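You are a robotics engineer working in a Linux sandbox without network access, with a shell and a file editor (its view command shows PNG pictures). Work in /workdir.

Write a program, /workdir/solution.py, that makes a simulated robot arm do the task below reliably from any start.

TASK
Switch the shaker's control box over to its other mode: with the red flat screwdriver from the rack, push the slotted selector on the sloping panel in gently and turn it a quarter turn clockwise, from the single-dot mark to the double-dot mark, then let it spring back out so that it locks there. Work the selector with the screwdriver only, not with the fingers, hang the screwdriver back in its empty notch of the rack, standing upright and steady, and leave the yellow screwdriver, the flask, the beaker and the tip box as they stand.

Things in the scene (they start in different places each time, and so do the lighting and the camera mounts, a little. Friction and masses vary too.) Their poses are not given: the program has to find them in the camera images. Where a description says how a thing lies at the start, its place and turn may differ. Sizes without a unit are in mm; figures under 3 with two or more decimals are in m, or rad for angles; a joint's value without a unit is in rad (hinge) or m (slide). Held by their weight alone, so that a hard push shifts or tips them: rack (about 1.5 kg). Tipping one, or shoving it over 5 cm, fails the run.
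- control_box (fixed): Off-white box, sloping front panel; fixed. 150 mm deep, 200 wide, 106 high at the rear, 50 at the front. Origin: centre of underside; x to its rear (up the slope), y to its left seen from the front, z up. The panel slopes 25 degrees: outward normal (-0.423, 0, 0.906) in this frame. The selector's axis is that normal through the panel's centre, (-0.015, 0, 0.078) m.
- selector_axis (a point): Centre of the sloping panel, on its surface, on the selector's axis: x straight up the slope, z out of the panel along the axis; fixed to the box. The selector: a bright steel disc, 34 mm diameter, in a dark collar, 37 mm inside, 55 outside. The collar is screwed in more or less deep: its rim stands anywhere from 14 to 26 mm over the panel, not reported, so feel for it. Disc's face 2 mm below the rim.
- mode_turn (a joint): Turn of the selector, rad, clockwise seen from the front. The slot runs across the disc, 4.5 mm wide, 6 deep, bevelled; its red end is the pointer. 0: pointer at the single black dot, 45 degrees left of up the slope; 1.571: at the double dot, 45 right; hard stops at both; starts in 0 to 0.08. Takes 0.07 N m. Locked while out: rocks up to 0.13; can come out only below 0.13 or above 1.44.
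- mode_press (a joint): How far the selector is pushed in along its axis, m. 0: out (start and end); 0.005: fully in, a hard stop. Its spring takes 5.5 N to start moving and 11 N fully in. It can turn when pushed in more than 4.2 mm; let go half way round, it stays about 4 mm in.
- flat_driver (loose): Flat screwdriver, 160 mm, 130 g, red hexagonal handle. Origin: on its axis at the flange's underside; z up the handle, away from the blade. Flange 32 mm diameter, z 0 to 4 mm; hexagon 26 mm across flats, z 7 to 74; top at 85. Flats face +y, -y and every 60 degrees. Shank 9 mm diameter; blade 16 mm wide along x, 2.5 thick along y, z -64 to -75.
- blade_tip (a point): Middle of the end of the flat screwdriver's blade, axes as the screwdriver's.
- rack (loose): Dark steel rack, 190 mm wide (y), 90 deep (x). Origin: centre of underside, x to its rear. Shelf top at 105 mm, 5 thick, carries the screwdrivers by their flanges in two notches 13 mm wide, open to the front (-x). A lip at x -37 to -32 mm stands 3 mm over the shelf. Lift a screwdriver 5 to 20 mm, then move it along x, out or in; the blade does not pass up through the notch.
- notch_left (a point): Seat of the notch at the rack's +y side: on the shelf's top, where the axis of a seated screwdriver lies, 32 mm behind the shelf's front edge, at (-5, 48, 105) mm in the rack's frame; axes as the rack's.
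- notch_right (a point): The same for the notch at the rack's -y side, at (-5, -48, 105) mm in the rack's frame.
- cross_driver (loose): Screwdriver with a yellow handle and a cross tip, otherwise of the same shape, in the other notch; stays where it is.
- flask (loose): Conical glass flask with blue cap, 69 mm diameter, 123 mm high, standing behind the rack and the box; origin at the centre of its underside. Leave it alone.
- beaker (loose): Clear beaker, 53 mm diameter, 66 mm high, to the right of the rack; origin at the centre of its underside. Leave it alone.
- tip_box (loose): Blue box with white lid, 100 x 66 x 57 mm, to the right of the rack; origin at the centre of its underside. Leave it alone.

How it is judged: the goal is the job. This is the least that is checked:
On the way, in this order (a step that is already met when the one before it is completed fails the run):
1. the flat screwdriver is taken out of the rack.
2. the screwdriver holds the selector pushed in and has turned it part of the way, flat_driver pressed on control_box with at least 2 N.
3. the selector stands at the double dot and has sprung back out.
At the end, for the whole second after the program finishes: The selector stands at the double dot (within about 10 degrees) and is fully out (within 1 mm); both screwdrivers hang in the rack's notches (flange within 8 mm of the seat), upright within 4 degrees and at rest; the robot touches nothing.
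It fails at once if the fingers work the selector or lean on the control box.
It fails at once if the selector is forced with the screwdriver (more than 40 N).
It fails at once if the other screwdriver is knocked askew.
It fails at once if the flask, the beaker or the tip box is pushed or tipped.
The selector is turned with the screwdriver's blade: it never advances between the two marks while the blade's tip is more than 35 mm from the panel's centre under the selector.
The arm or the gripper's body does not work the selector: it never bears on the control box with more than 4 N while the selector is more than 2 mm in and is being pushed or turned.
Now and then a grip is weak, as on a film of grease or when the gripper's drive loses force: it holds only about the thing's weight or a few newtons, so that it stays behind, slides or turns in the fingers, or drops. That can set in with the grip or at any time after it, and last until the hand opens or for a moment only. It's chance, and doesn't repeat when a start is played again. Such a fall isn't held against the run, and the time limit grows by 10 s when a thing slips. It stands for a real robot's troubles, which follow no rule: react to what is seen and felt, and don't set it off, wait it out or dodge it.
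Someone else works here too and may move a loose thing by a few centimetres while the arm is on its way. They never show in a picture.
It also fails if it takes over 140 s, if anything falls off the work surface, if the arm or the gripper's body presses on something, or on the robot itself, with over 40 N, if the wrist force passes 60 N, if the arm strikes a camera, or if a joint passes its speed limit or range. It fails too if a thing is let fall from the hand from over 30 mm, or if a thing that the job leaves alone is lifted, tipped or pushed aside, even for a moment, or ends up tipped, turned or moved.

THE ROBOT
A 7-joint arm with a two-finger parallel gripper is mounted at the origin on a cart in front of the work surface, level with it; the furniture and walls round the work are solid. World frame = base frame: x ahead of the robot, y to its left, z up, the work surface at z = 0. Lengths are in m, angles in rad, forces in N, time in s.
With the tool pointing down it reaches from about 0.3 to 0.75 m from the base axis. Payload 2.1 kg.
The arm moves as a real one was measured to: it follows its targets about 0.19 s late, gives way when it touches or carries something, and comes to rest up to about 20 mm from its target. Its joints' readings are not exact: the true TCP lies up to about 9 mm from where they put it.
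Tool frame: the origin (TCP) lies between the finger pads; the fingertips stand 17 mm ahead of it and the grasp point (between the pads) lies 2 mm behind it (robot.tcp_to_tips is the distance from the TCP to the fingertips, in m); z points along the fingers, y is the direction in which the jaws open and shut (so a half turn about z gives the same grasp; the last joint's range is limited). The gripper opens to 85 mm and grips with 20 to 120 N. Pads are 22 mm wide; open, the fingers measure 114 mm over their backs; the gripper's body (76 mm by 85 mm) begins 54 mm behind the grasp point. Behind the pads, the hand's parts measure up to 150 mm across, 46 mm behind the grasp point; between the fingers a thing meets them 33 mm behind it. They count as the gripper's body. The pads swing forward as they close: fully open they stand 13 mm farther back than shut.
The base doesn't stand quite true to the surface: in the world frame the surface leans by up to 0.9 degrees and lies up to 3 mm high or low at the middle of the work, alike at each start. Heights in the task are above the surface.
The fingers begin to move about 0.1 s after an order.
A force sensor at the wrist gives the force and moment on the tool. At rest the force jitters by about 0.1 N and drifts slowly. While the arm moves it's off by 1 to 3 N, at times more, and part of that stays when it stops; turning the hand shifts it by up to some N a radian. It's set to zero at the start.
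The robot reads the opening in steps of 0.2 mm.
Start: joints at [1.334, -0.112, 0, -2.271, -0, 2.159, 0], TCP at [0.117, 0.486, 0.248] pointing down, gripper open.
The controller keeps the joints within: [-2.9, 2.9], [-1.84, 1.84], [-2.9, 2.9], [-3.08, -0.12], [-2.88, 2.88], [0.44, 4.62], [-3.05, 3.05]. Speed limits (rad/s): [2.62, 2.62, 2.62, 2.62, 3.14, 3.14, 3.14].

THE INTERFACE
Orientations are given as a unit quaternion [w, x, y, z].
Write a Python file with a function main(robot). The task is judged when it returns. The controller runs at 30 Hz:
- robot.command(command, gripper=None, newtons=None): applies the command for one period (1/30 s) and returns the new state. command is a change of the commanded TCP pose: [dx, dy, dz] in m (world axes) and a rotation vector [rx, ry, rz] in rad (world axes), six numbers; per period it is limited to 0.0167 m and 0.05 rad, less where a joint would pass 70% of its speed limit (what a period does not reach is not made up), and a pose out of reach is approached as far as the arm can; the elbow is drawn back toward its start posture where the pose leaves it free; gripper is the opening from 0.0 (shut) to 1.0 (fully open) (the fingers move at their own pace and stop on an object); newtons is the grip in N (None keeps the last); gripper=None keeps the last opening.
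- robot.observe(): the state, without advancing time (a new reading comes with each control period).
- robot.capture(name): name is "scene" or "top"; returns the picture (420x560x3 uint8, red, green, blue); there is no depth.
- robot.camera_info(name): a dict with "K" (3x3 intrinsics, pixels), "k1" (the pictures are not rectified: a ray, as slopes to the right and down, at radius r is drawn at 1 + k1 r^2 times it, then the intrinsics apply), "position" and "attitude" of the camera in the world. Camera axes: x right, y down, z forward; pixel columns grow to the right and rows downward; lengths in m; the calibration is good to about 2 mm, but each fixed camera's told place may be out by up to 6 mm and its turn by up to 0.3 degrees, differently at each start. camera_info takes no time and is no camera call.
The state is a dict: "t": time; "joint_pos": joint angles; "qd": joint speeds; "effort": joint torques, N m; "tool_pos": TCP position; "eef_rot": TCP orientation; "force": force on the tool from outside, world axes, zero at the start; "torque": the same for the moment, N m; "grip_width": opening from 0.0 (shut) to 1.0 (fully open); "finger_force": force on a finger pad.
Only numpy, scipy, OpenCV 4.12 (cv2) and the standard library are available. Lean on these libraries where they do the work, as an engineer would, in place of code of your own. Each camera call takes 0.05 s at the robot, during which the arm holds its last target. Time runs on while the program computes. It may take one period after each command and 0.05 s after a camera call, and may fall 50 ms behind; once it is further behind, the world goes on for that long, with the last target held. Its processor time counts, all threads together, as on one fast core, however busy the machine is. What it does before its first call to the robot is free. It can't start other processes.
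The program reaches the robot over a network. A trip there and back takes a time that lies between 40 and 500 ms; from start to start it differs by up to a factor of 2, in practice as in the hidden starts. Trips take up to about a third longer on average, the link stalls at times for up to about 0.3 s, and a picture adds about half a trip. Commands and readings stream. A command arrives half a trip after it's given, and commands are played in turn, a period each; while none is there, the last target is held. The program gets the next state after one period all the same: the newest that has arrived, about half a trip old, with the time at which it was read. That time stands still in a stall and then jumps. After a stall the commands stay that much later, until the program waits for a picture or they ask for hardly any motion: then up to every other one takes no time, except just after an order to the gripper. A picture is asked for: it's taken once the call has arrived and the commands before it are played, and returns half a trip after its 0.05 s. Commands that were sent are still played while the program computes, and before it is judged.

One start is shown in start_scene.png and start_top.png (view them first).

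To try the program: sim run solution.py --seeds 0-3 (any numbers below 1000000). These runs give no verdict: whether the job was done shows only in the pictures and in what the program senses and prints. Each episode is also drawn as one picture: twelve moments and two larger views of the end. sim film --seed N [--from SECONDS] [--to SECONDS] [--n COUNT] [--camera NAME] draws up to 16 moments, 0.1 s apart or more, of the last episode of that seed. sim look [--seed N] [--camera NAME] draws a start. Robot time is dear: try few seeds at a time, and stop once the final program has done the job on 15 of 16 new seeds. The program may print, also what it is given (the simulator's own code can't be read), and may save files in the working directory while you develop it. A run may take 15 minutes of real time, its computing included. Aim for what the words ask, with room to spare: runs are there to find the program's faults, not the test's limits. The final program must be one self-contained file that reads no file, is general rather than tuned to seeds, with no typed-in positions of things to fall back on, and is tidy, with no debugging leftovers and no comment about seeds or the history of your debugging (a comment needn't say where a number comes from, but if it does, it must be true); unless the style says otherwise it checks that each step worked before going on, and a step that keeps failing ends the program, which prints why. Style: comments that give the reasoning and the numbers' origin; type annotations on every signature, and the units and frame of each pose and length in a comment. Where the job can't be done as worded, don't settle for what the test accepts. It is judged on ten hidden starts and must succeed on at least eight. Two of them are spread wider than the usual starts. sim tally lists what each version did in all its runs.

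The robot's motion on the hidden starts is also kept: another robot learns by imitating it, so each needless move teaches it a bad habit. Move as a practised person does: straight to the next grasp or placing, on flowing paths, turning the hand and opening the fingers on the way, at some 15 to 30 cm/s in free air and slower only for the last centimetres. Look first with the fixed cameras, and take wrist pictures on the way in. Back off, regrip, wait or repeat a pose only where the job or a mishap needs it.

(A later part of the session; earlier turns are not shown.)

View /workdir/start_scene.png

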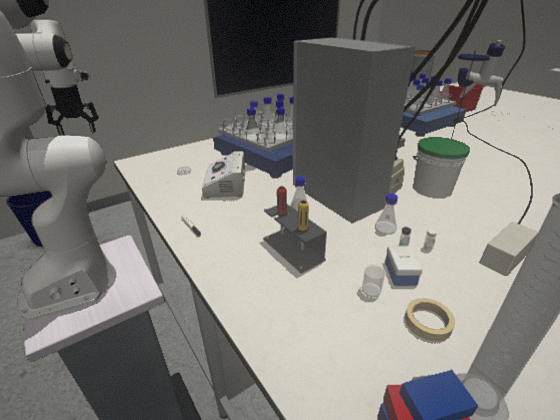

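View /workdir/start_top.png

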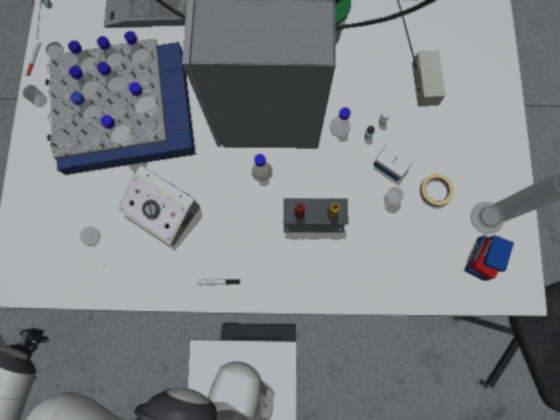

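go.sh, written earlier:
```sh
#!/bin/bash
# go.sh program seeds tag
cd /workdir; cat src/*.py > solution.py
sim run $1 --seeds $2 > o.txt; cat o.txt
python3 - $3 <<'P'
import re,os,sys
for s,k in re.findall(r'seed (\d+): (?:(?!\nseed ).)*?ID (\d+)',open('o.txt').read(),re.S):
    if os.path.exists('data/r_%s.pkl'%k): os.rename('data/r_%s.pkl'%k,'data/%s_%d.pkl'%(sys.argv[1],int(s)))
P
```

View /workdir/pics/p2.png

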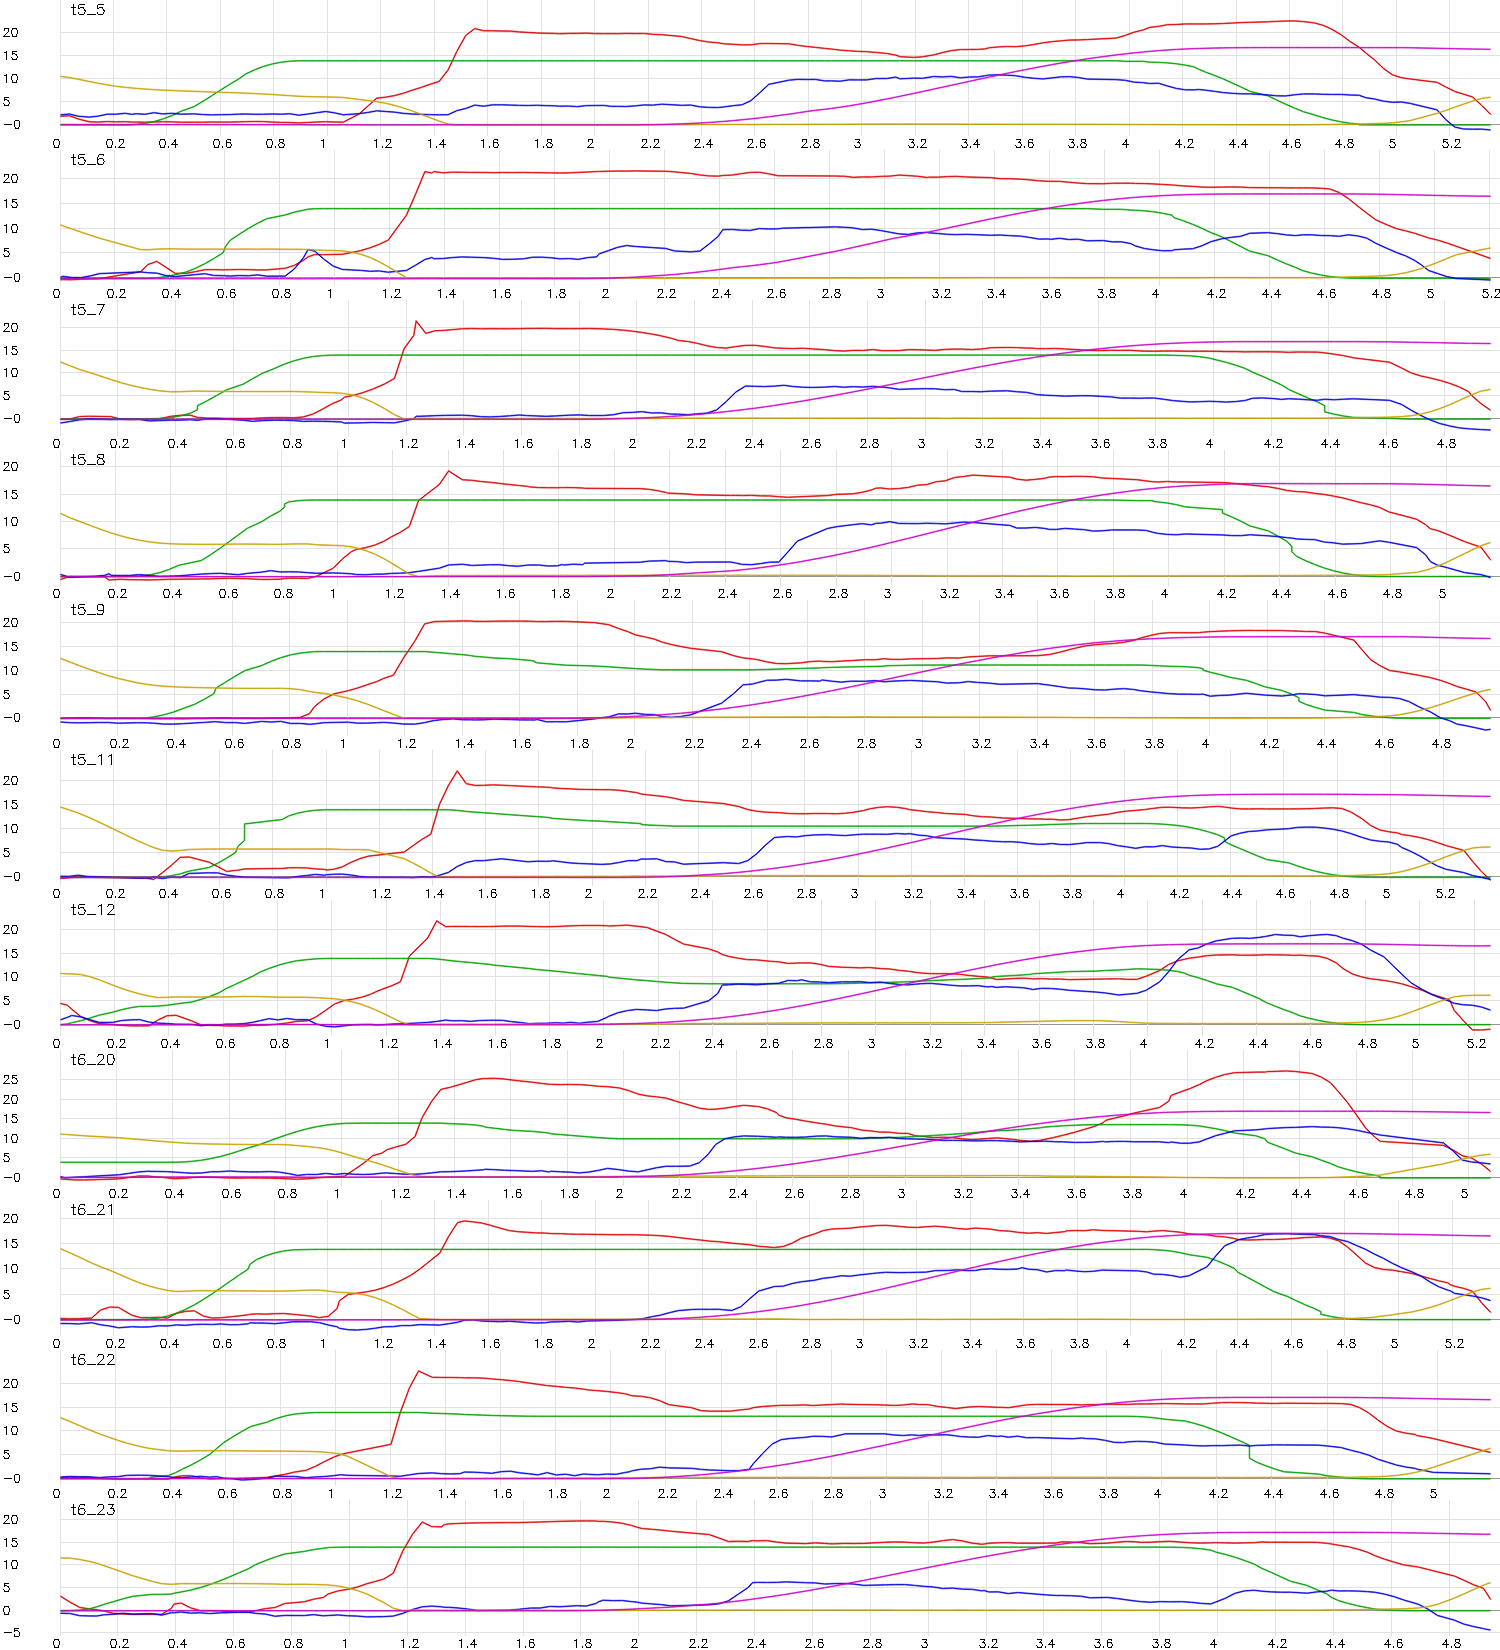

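```bash
cd /workdir && export OMP_NUM_THREADS=1 && python3 - <<'P'
import sys; sys.path.insert(0,'dev')
from ed import *
J='src/d_job.py'
edit(J,'PRESS = 14.0  # N: the spring\'s 11 (task) and a margin for the arm\'s friction',
'''PRESS = 12.5  # N: the spring's 11 (task) and a margin; the arm delivers 1 to 6 more (measured)
AIM = pose((0.0011, 0.0012, 0))  # in the face's frame: where the disc's centre is felt, on average (measured)''',
'shortfall = np.clip(force, PRESS - 0.5, PRESS + 6) - force','shortfall = np.clip(force, PRESS - 0.5, 22) - force',
'touch.newtons + 1.5 * PERIOD * shortfall, 10, 22))','touch.newtons + PERIOD * shortfall, 10, 20))',
'''            torques.append(touch.torque())
            return torques[-1] > 0.2 or self.hand_is_empty()  # it takes 0.07 N m (task)
''','''            if 0.25 < touch.turned() < 0.7:  # past the play, and before the turn has shifted the sensor's zero
                torques.append(touch.torque())
            return touch.torque() > 0.2 or self.hand_is_empty()  # it takes 0.07 N m (task)
''',
'touch.ramp(0.7, z=bottom, newtons=PRESS)','touch.ramp(0.9, z=bottom, newtons=PRESS)',
"np.percentile(torques, 70), touch.where()","np.median(torques or [9]), touch.where()",
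'if not stopped and start < 0.5 and np.percentile(torques, 70) < 0.025:','if not stopped and torques and np.median(torques) < 0.035:',
'return face_pose(self.scene.state) @ spin(-turn) @','return face_pose(self.scene.state) @ AIM @ spin(-turn) @',
'np.copysign(0.006, touch.force()[1])','np.copysign(0.007, touch.force()[1])',
'''            return self.hand_is_empty() or self.grip_is_weak() > weak or np.linalg.norm(arm.force() - free) > limit
''','''            force = arm.force()  # one that dies away is the last contact ending
            struck = np.linalg.norm(force - free) > limit and np.linalg.norm(force) > np.linalg.norm(free)
            return self.hand_is_empty() or self.grip_is_weak() > weak or struck
''',
'''        if np.linalg.norm(scene.state[DRIVER][3:5]) < 0.06:  # a smaller lean is the picture's noise
            scene.belief.constrain(lean_of_driver, 0.002)
''','',
'''def lean_of_driver(state: Array) -> Array:
    return state[..., DRIVER][..., 3:5]


''','',
'''        self.rehang = np.linalg.norm(error[:3]) > 0.007 or np.linalg.norm(error[3:5]) > np.radians(3.5)''',
'''        self.rehang = np.linalg.norm(error[:3]) > 0.007 or np.linalg.norm(error[3:5]) > np.radians(3)''')
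edit('src/b_vision.py','''        self.seat_driver()
        self.belief.loosen(DRIVER, (0.005, 0.001, 0.001, 0.03, 0.1, 0))
        absorb(self.belief, [self.handle_sighting(side_view, 6)])
        return absorb(self.belief.copy(), [self.handle_sighting(side_view, 0)], 1)[0] > 0.5
''','''        def lean(state: Array) -> Array:
            return state[..., DRIVER][..., 3:5]

        self.seat_driver()
        self.belief.loosen(DRIVER, (0.005, 0.001, 0.001, 0.03, 0.1, 0))
        absorb(self.belief, [self.handle_sighting(side_view, 6)])
        seen = absorb(self.belief.copy(), [self.handle_sighting(side_view, 0)], 1)[0] > 0.5
        # An upright handle seems to lean by up to 0.08 rad along the line of sight (measured). Its
        # flange lies flat on the shelf unless it is on the lip, 11 mm or more in front of the seat.
        if np.linalg.norm(lean(self.state)) < 0.12 and self.state[DRIVER][0] > -0.009:
            self.belief.constrain(lean, 0.002)
        return seen
''')
edit('src/c_arm.py','''        self.trail.extend([self.goal] * 10)  # the queue of commands has run empty meanwhile
''','''        self.trail.extend([self.goal] * 10)  # the queue of commands has run empty meanwhile
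        self.forces.extend([self.state["force"]] * 6)  # and the earlier readings are long out of date
        self.moments.extend([self.state["torque"]] * 6)
''')
P
cat > dev/st.py <<'P'
from lib import *
from pv import pics
for f in sorted(glob.glob('data/t[56]_*.pkl')):
    P=pics(f[5:-4]); s=P[-1].scene; out=[]
    for p in P:
        s=p.scene if p.t>2 else P[2].scene
        r=s.selector_turn(p); out.append('%s%s'%(p.name[0],'-' if r is None else '%.2f'%r))
    print(f,*out)
P
python3 dev/st.py
```

```text
data/t5_10.pkl t0.06 s0.04 t- s0.00 s0.00 s0.04 t- s0.00 s0.00 s0.00 t- s0.00 s0.00 t0.06 s0.00 t- s1.57 s1.57
data/t5_11.pkl t0.00 s0.00 t0.00 s0.00 s0.00 t0.00 s0.00 t1.57 s1.57 s1.57
data/t5_12.pkl t0.04 s0.00 t0.04 s0.00 s0.00 t0.04 s0.00 t1.56 s- s1.57
data/t5_5.pkl t0.00 s0.00 t0.00 s0.00 s0.00 t- s0.02 t1.50 s1.52 s1.50
data/t5_6.pkl t0.06 s0.00 t0.06 s0.00 s0.00 t0.08 s0.00 t1.57 s1.57 s1.57
data/t5_7.pkl t0.08 s0.00 t0.08 s0.00 s0.00 t0.08 s0.00 t1.54 s- s1.57
data/t5_8.pkl t0.06 s0.00 t0.06 s0.00 s0.00 t0.08 s0.00 t1.50 s1.50 s1.36
data/t5_9.pkl t0.02 s0.10 t0.02 s0.10 s0.10 t0.04 s0.10 t1.57 s1.57 s1.57
data/t6_20.pkl t0.02 s0.00 t0.02 s0.00 s0.00 t- s0.00 t1.56 s1.57 s1.57 t1.56 s1.57 s1.57 t1.56 s1.57 s1.57 t1.56 s1.57 s1.57
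data/t6_21.pkl t0.06 s0.00 t0.06 s0.00 s0.00 t0.06 s0.00 t1.57 s1.57 s1.57
data/t6_22.pkl t0.06 s0.06 t0.06 s0.06 s0.04 t- s0.04 s1.54 t1.52 s1.54 s1.56 t1.52 s1.52 s1.52
data/t6_23.pkl t0.08 s0.00 t0.08 s0.00 s0.00 s0.00 s0.00 t0.08 s0.00 s0.00 t0.06 s0.00 s0.00 t1.57 s1.57 s1.57
```

```bash
cd /workdir && export OMP_NUM_THREADS=1 && python3 - <<'P'
import sys; sys.path.insert(0,'dev')
from ed import *
J='src/d_job.py'
edit(J,'''            seen = scene.selector_turn(top)
            print('front', slipped, moved, seen, scene.state[DRIVER] * 1e3, self.off_seat(scene.state) * 1e3, arm.state['t'])  #DBG
            if seen is not None and self.switched and seen < 1.3:
                self.selector, self.switched = seen, False
                self.misses += 1
                raise Mishap("the selector is seen not to stand at the double dot")
            if seen is not None and not self.switched and abs(seen - self.selector) > 0.08:
                self.selector = seen
''','''            self.read_selector([top, side_view])
            print('front', slipped, moved, scene.selector_turn(top), scene.state[DRIVER] * 1e3, self.off_seat(scene.state) * 1e3, arm.state['t'])  #DBG
            if self.switched and self.selector < 1.3:
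                self.switched = False
                self.misses += 1
                raise Mishap("the selector is seen not to stand at the double dot")
''',
'''            side_view = self.look("top")[-1] if looks == 0 else self.look()[-1]
            if self.check_held(side_view) or self.grip_is_weak():
                raise Mishap("the screwdriver slipped on the way to the box")
            self.blade_misfits += scene.blade_misfits(side_view)
''','''            pictures = self.look("top") if looks == 0 else self.look()
            if self.check_held(pictures[-1]) or self.grip_is_weak():
                raise Mishap("the screwdriver slipped on the way to the box")
            if self.misses:
                self.read_selector(pictures)
            self.blade_misfits += scene.blade_misfits(pictures[-1])
''',
'''    def blade_tool(self''','''    def read_selector(self, pictures: Sequence[Picture]) -> None:
        """Take the selector's turn from the first picture that shows it, if that belies what was felt."""
        for picture in pictures:
            seen = self.scene.selector_turn(picture)
            if seen is not None:
                if abs(seen - self.selector) > (0.12 if picture.name == "top" else 0.3):  # rad: their noise
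                    self.selector = seen
                return

    def blade_tool(self''')
edit('src/b_vision.py','def selector_turn(self, top: Picture)','def selector_turn(self, picture: Picture)',
'if hidden(top, self.state, carry(face, lathe((0.012, 0), sides=8)), self.screens(top)).any():','if hidden(picture, self.state, carry(face, lathe((0.012, 0), sides=8)), self.screens(picture)).any():',
'return top.sample(channel, top.project(self.state, points)[0]).mean(1)','return picture.sample(channel, picture.project(self.state, points)[0]).mean(1)')
P
cat > dev/ft.py <<'P'
# template: FAULT=(method, nth call, periods after entry, opening mm, periods it lasts or None)
import numpy as np, types
H=types.ModuleType('H'); exec(open('/workdir/dev/harness.py').read(),H.__dict__)
S=H.load(); np.set_printoptions(precision=2,suppress=True,linewidth=200)
FAULT=None
def main(robot):
    def body(D):
        init=S.Job.__init__
        def init2(self,r): init(self,r); D['job']=self
        S.Job.__init__=init2
        tstep=S.Touch.step; D['touch']=[]
        def tstep2(self,*a,**k):
            tstep(self,*a,**k); D['touch'].append(np.r_[self.arm.state['t'],self.where(),self.place,self.force(),self.turned(),self.turn,self.torque(),self.newtons])
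        S.Touch.step=tstep2
        G=dict(calls=0,n=None,on=False,done=False)
        name,nth,after,mm,lasts=FAULT; orig=getattr(S.Job,name)
        def wrapped(self,*a,**k):
            G['calls']+=1
            if G['calls']==nth: G['n']=0
            return orig(self,*a,**k)
        setattr(S.Job,name,wrapped)
        class R:
            def __getattr__(s,n): return getattr(robot,n)
            def command(s,c,g=None,n=None):
                if G['n'] is not None and not G['done']:
                    G['n']+=1
                    if G['n']==after: print('FAULT',robot.observe()['t'])
                    if G['n']>=after:
                        if g is not None and g>.4: G['done']=True
                        elif lasts and G['n']>=after+lasts: G['done']=True; g=0
                        else: g=mm/85
                return robot.command(c,g,n)
        S.main(R())
    H.run(robot,S,body)
P
cat > dev/fgo.sh <<'P'
#!/bin/bash
# fgo.sh "FAULT tuple" seed tag
cd /workdir; cat src/*.py > solution.py
sed "s/^FAULT=None/FAULT=$1/" dev/ft.py > dev/f.py; dev/go.sh dev/f.py $2 $3
P
chmod +x dev/fgo.sh; dev/fgo.sh "('fly',1,25,40,12)" 24-25 f1
```

```text
seed 24: ran (85.42 s, 3.36 s of it while the program computed)
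  peaks (forces smoothed over 0.04 s; joint_speed as a share of its limit): {'wrist_N': 7.34, 'joint_speed': 0.39}
  printed:
    ID 162641
    selector 0.04000000000000001 -1 [0.52 0.09 0.2 ]
    moved False [ 0.43 -0.25 -0.18] [ 0.17 -0.13  0.3  -1.02  0.71 -0.73  2.42]
    grip 25.063056206088994 88.36080500856042 [ 0.1  -0.13 -0.78] [-0.3  -0.08 -0.56  0.29  1.16 -1.09] 8.5417
    lifted False [ 1.25 -0.01 -0.86  0.05  5.15 -0.05] [ 1.44  0.6  11.51] 88.39825607836246
    FAULT 11.7833
    12.6 s: the grip weakened
    picked 0.0240538056206089 88.3290561963804 [-0.52  0.56  0.73] [ 0.42 -1.48  1.94 -4.3   0.62  0.13] 22.575
    front True False 0.04000000000000001 [  13.33   -0.04   15.87    0.03 -142.21   -0.02] [-54.3    7.1   -4.87] 30.575
    set [-3.12  0.06 -4.46] [-0.07  0.08 -0.03] 35.3833
    seated [-0.77 -0.46 -0.52  0.06  0.06  0.01] 37.5417
    42.6 s: the screwdriver is not seen in its notch
    picked 0.02556768149882904 87.97532062904793 [0.42 0.04 1.64] [-0.95  0.57 -0.09  3.23  1.1   0.59] 56.975
    front True False 0.060000000000000026 [   0.02   -0.03    1.29    0.24 -118.11    0.99] [-67.24  -2.38   9.77] 65.15
    blocked [-1.73  1.11 25.5 ] [-0.56 -0.47  3.23] 67.475
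    set [-8.42 -0.03  7.78] [-0.13 -0.17  1.  ] 73.05
    75.4 s: the screwdriver is not seen in its notch
    Stopped: the red screwdriver has fallen out of sight
seed 25: ran (80.18 s, 1.62 s of it while the program computed)
  peaks (forces smoothed over 0.04 s; joint_speed as a share of its limit): {'wrist_N': 15.83, 'joint_speed': 0.42}
  printed:
    ID 022342
    selector 0.08000000000000004 -1 [ 0.4   0.2  -0.19]
    moved False [ 0.48 -0.16  0.38] [-0.73  0.64 -0.72 -1.19  0.4  -0.21  0.69]
    grip 24.894847775175645 88.76317542395554 [0.28 0.03 0.21] [ 0.36  1.13  0.11  1.3  -0.14  2.69] 8.2167
    8.7 s: the grip weakened
    stock [-3.33  0.   18.42 -0.06 -1.03  0.11] [ 2.09  1.24 -0.69] 9.465065032127313 True
    set [ 1.75 -0.93  4.13] [ 0.13 -0.01  0.99] 10.6
    seated [ 1.69 -0.85 -0.3   0.43  0.31  0.  ] 12.575
    moved False [ 0.48 -0.16  0.38] [-2.51  0.57 -2.58 -0.98  1.3   0.2   3.65]
    grip 24.894847775175645 88.48517579259351 [-0.16  0.27 -0.62] [-1.62  0.26 -0.24 -1.19  3.96 -4.  ] 15.9917
    lifted False [ 1.   -0.01 -0.31  0.03  8.72 -0.09] [ 2.26 -1.18  9.93] 88.28801249619573
    FAULT 19.0583
    19.7 s: the grip weakened
    picked 0.02573588992974239 88.34379412008275 [-0.35 -0.19  0.83] [ 1.19 -0.66  1.75 -2.23 -0.38  2.7 ] 29.7167
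    front True False 0.10000000000000003 [   0.89   -0.02   -1.48    0.22 -145.61    0.76] [-68.14  -2.72  12.88] 39.4583
    set [-3.15 -2.2   2.59] [-0.51  0.09  1.  ] 42.8667
    seated [1.58 0.26 0.18 0.2  0.14 0.  ] 45.0917
    moved False [ 0.48 -0.16  0.38] [-1.81  0.54 -1.53 -0.2   2.46 -0.61  5.93]
    grip 24.894847775175645 88.47506493286346 [ 0.   -0.15 -1.28] [-0.28 -0.33  0.86 -0.34 -0.64  2.19] 51.875
    lifted False [ 0.29  0.01  0.92 -0.05 -2.96  0.01] [ 2.75 -2.23 12.07] 88.33125034769182
    blade [56.25 82.29 37.99] [ 0.51  0.04  0.92 -0.09 -3.18  0.15] 60.475 -0.840905429734436
    landed [-3.47  2.96 -4.47] [0.56 0.02 0.16] 62.9583
    pressed [ -3.31   4.87 -11.86] [ 0.87 -1.42 12.94] 64.1167
    turned False 1.6686972817209587 0.10445216563331058 [ -0.65   5.68 -11.72] [-0.07  0.27 15.32] 66.7667
    released 5.6868857899215755 [ 0.66  3.61 -5.74] 68.3417
    front False False 1.5400000000000003 [ 0.57  0.07  1.07 -0.23 -8.93  0.32] [-63.09  -1.04  13.88] 73.8417
    set [-4.13 -0.74  0.11] [-0.45 -0.26  3.17] 76.6333
    seated [-3.35 -0.49 -0.59 -0.1  -0.14  0.  ] 78.575
    The selector is locked at the double dot and the screwdriver hangs in its notch.
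seed 24 drawn, picture: /workdir/pics/film_47_24.png
seed 25 drawn, picture: /workdir/pics/film_47_25.png
2 run
```

View /workdir/pics/film_47_24.png

```bash
cd /workdir && export OMP_NUM_THREADS=1 && python3 dev/pv2.py f1_24; cat dev/pv2.py; sim film --seed 24 --from 22 --to 44 --n 16
```

View /workdir/pics/m.png

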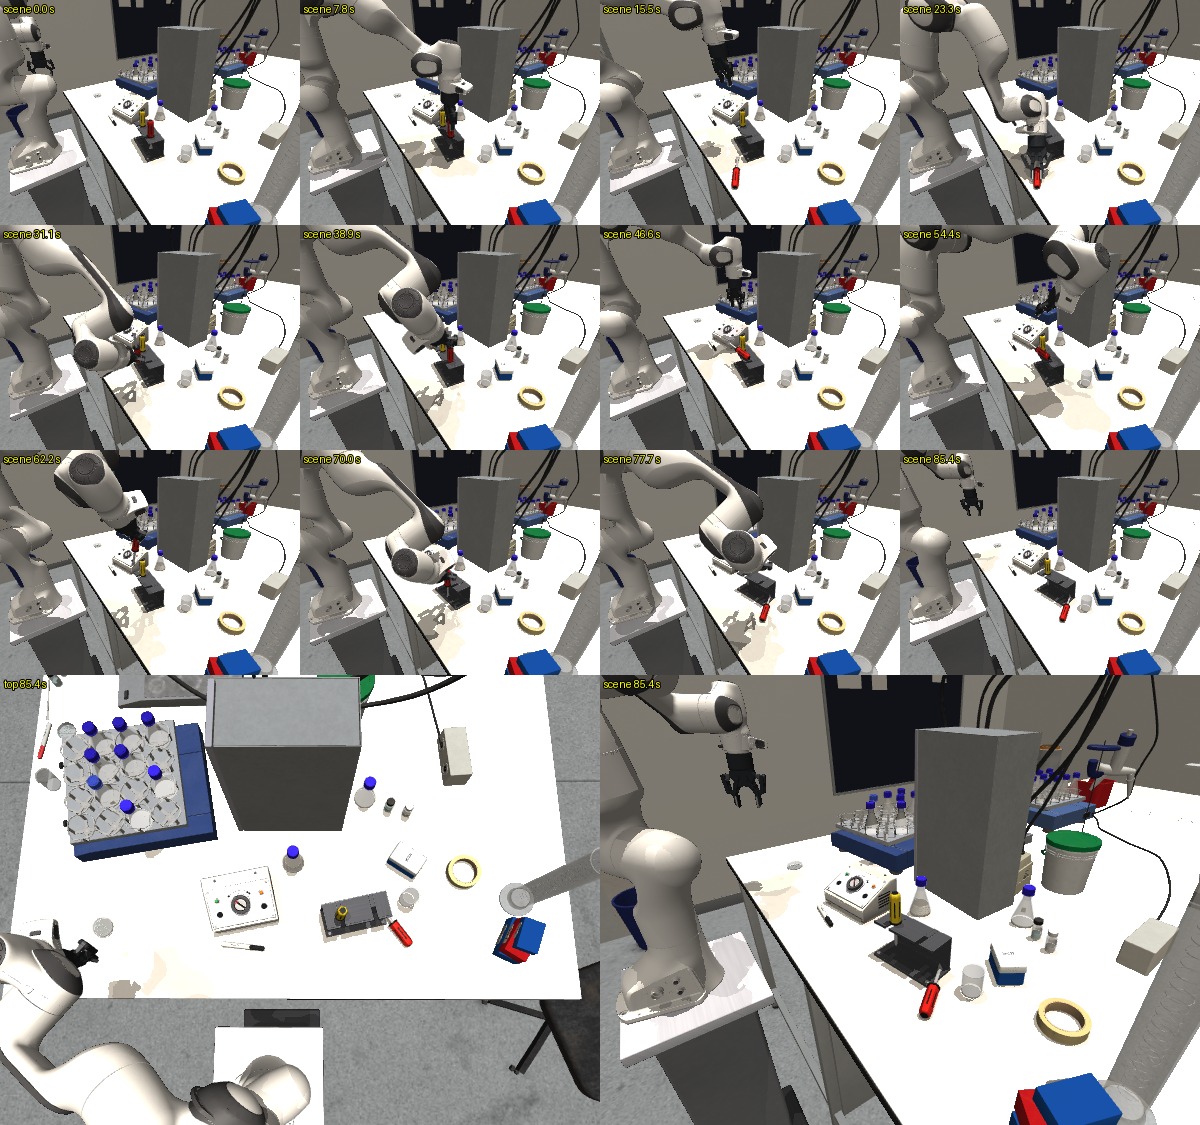

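```text
from lib import *
from pv import pics
P=pics(sys.argv[1]); ims=[]
for i in ([int(a) for a in sys.argv[2:]] or range(2,len(P))):
    p=P[i]; j=i
    while j<len(P)-1 and P[j].name!='scene': j+=1
    s=P[min(j+1,len(P)-1)].scene; s0=p.scene
    if (s0.held is None)!=(s.held is None): s=s0
    x=s.state
    c=S.carry(S.hand_pose(x,p.joints),(0,0,0.06))
    im=overlay(p,x,[s.hand_sighting(p,0),s.handle_sighting(p,0),s.shank_sighting(p,0),s.rack_sighting(p,0),s.yellow_sighting(p,0)],c,60,4); cv2.putText(im,'%d %.1f'%(i,p.t),(5,20),0,.7,(0,0,255),2); ims.append(im)
cv2.imwrite('pics/m.png',mont(ims,4))
picture: /workdir/pics/part_0_24.png
```

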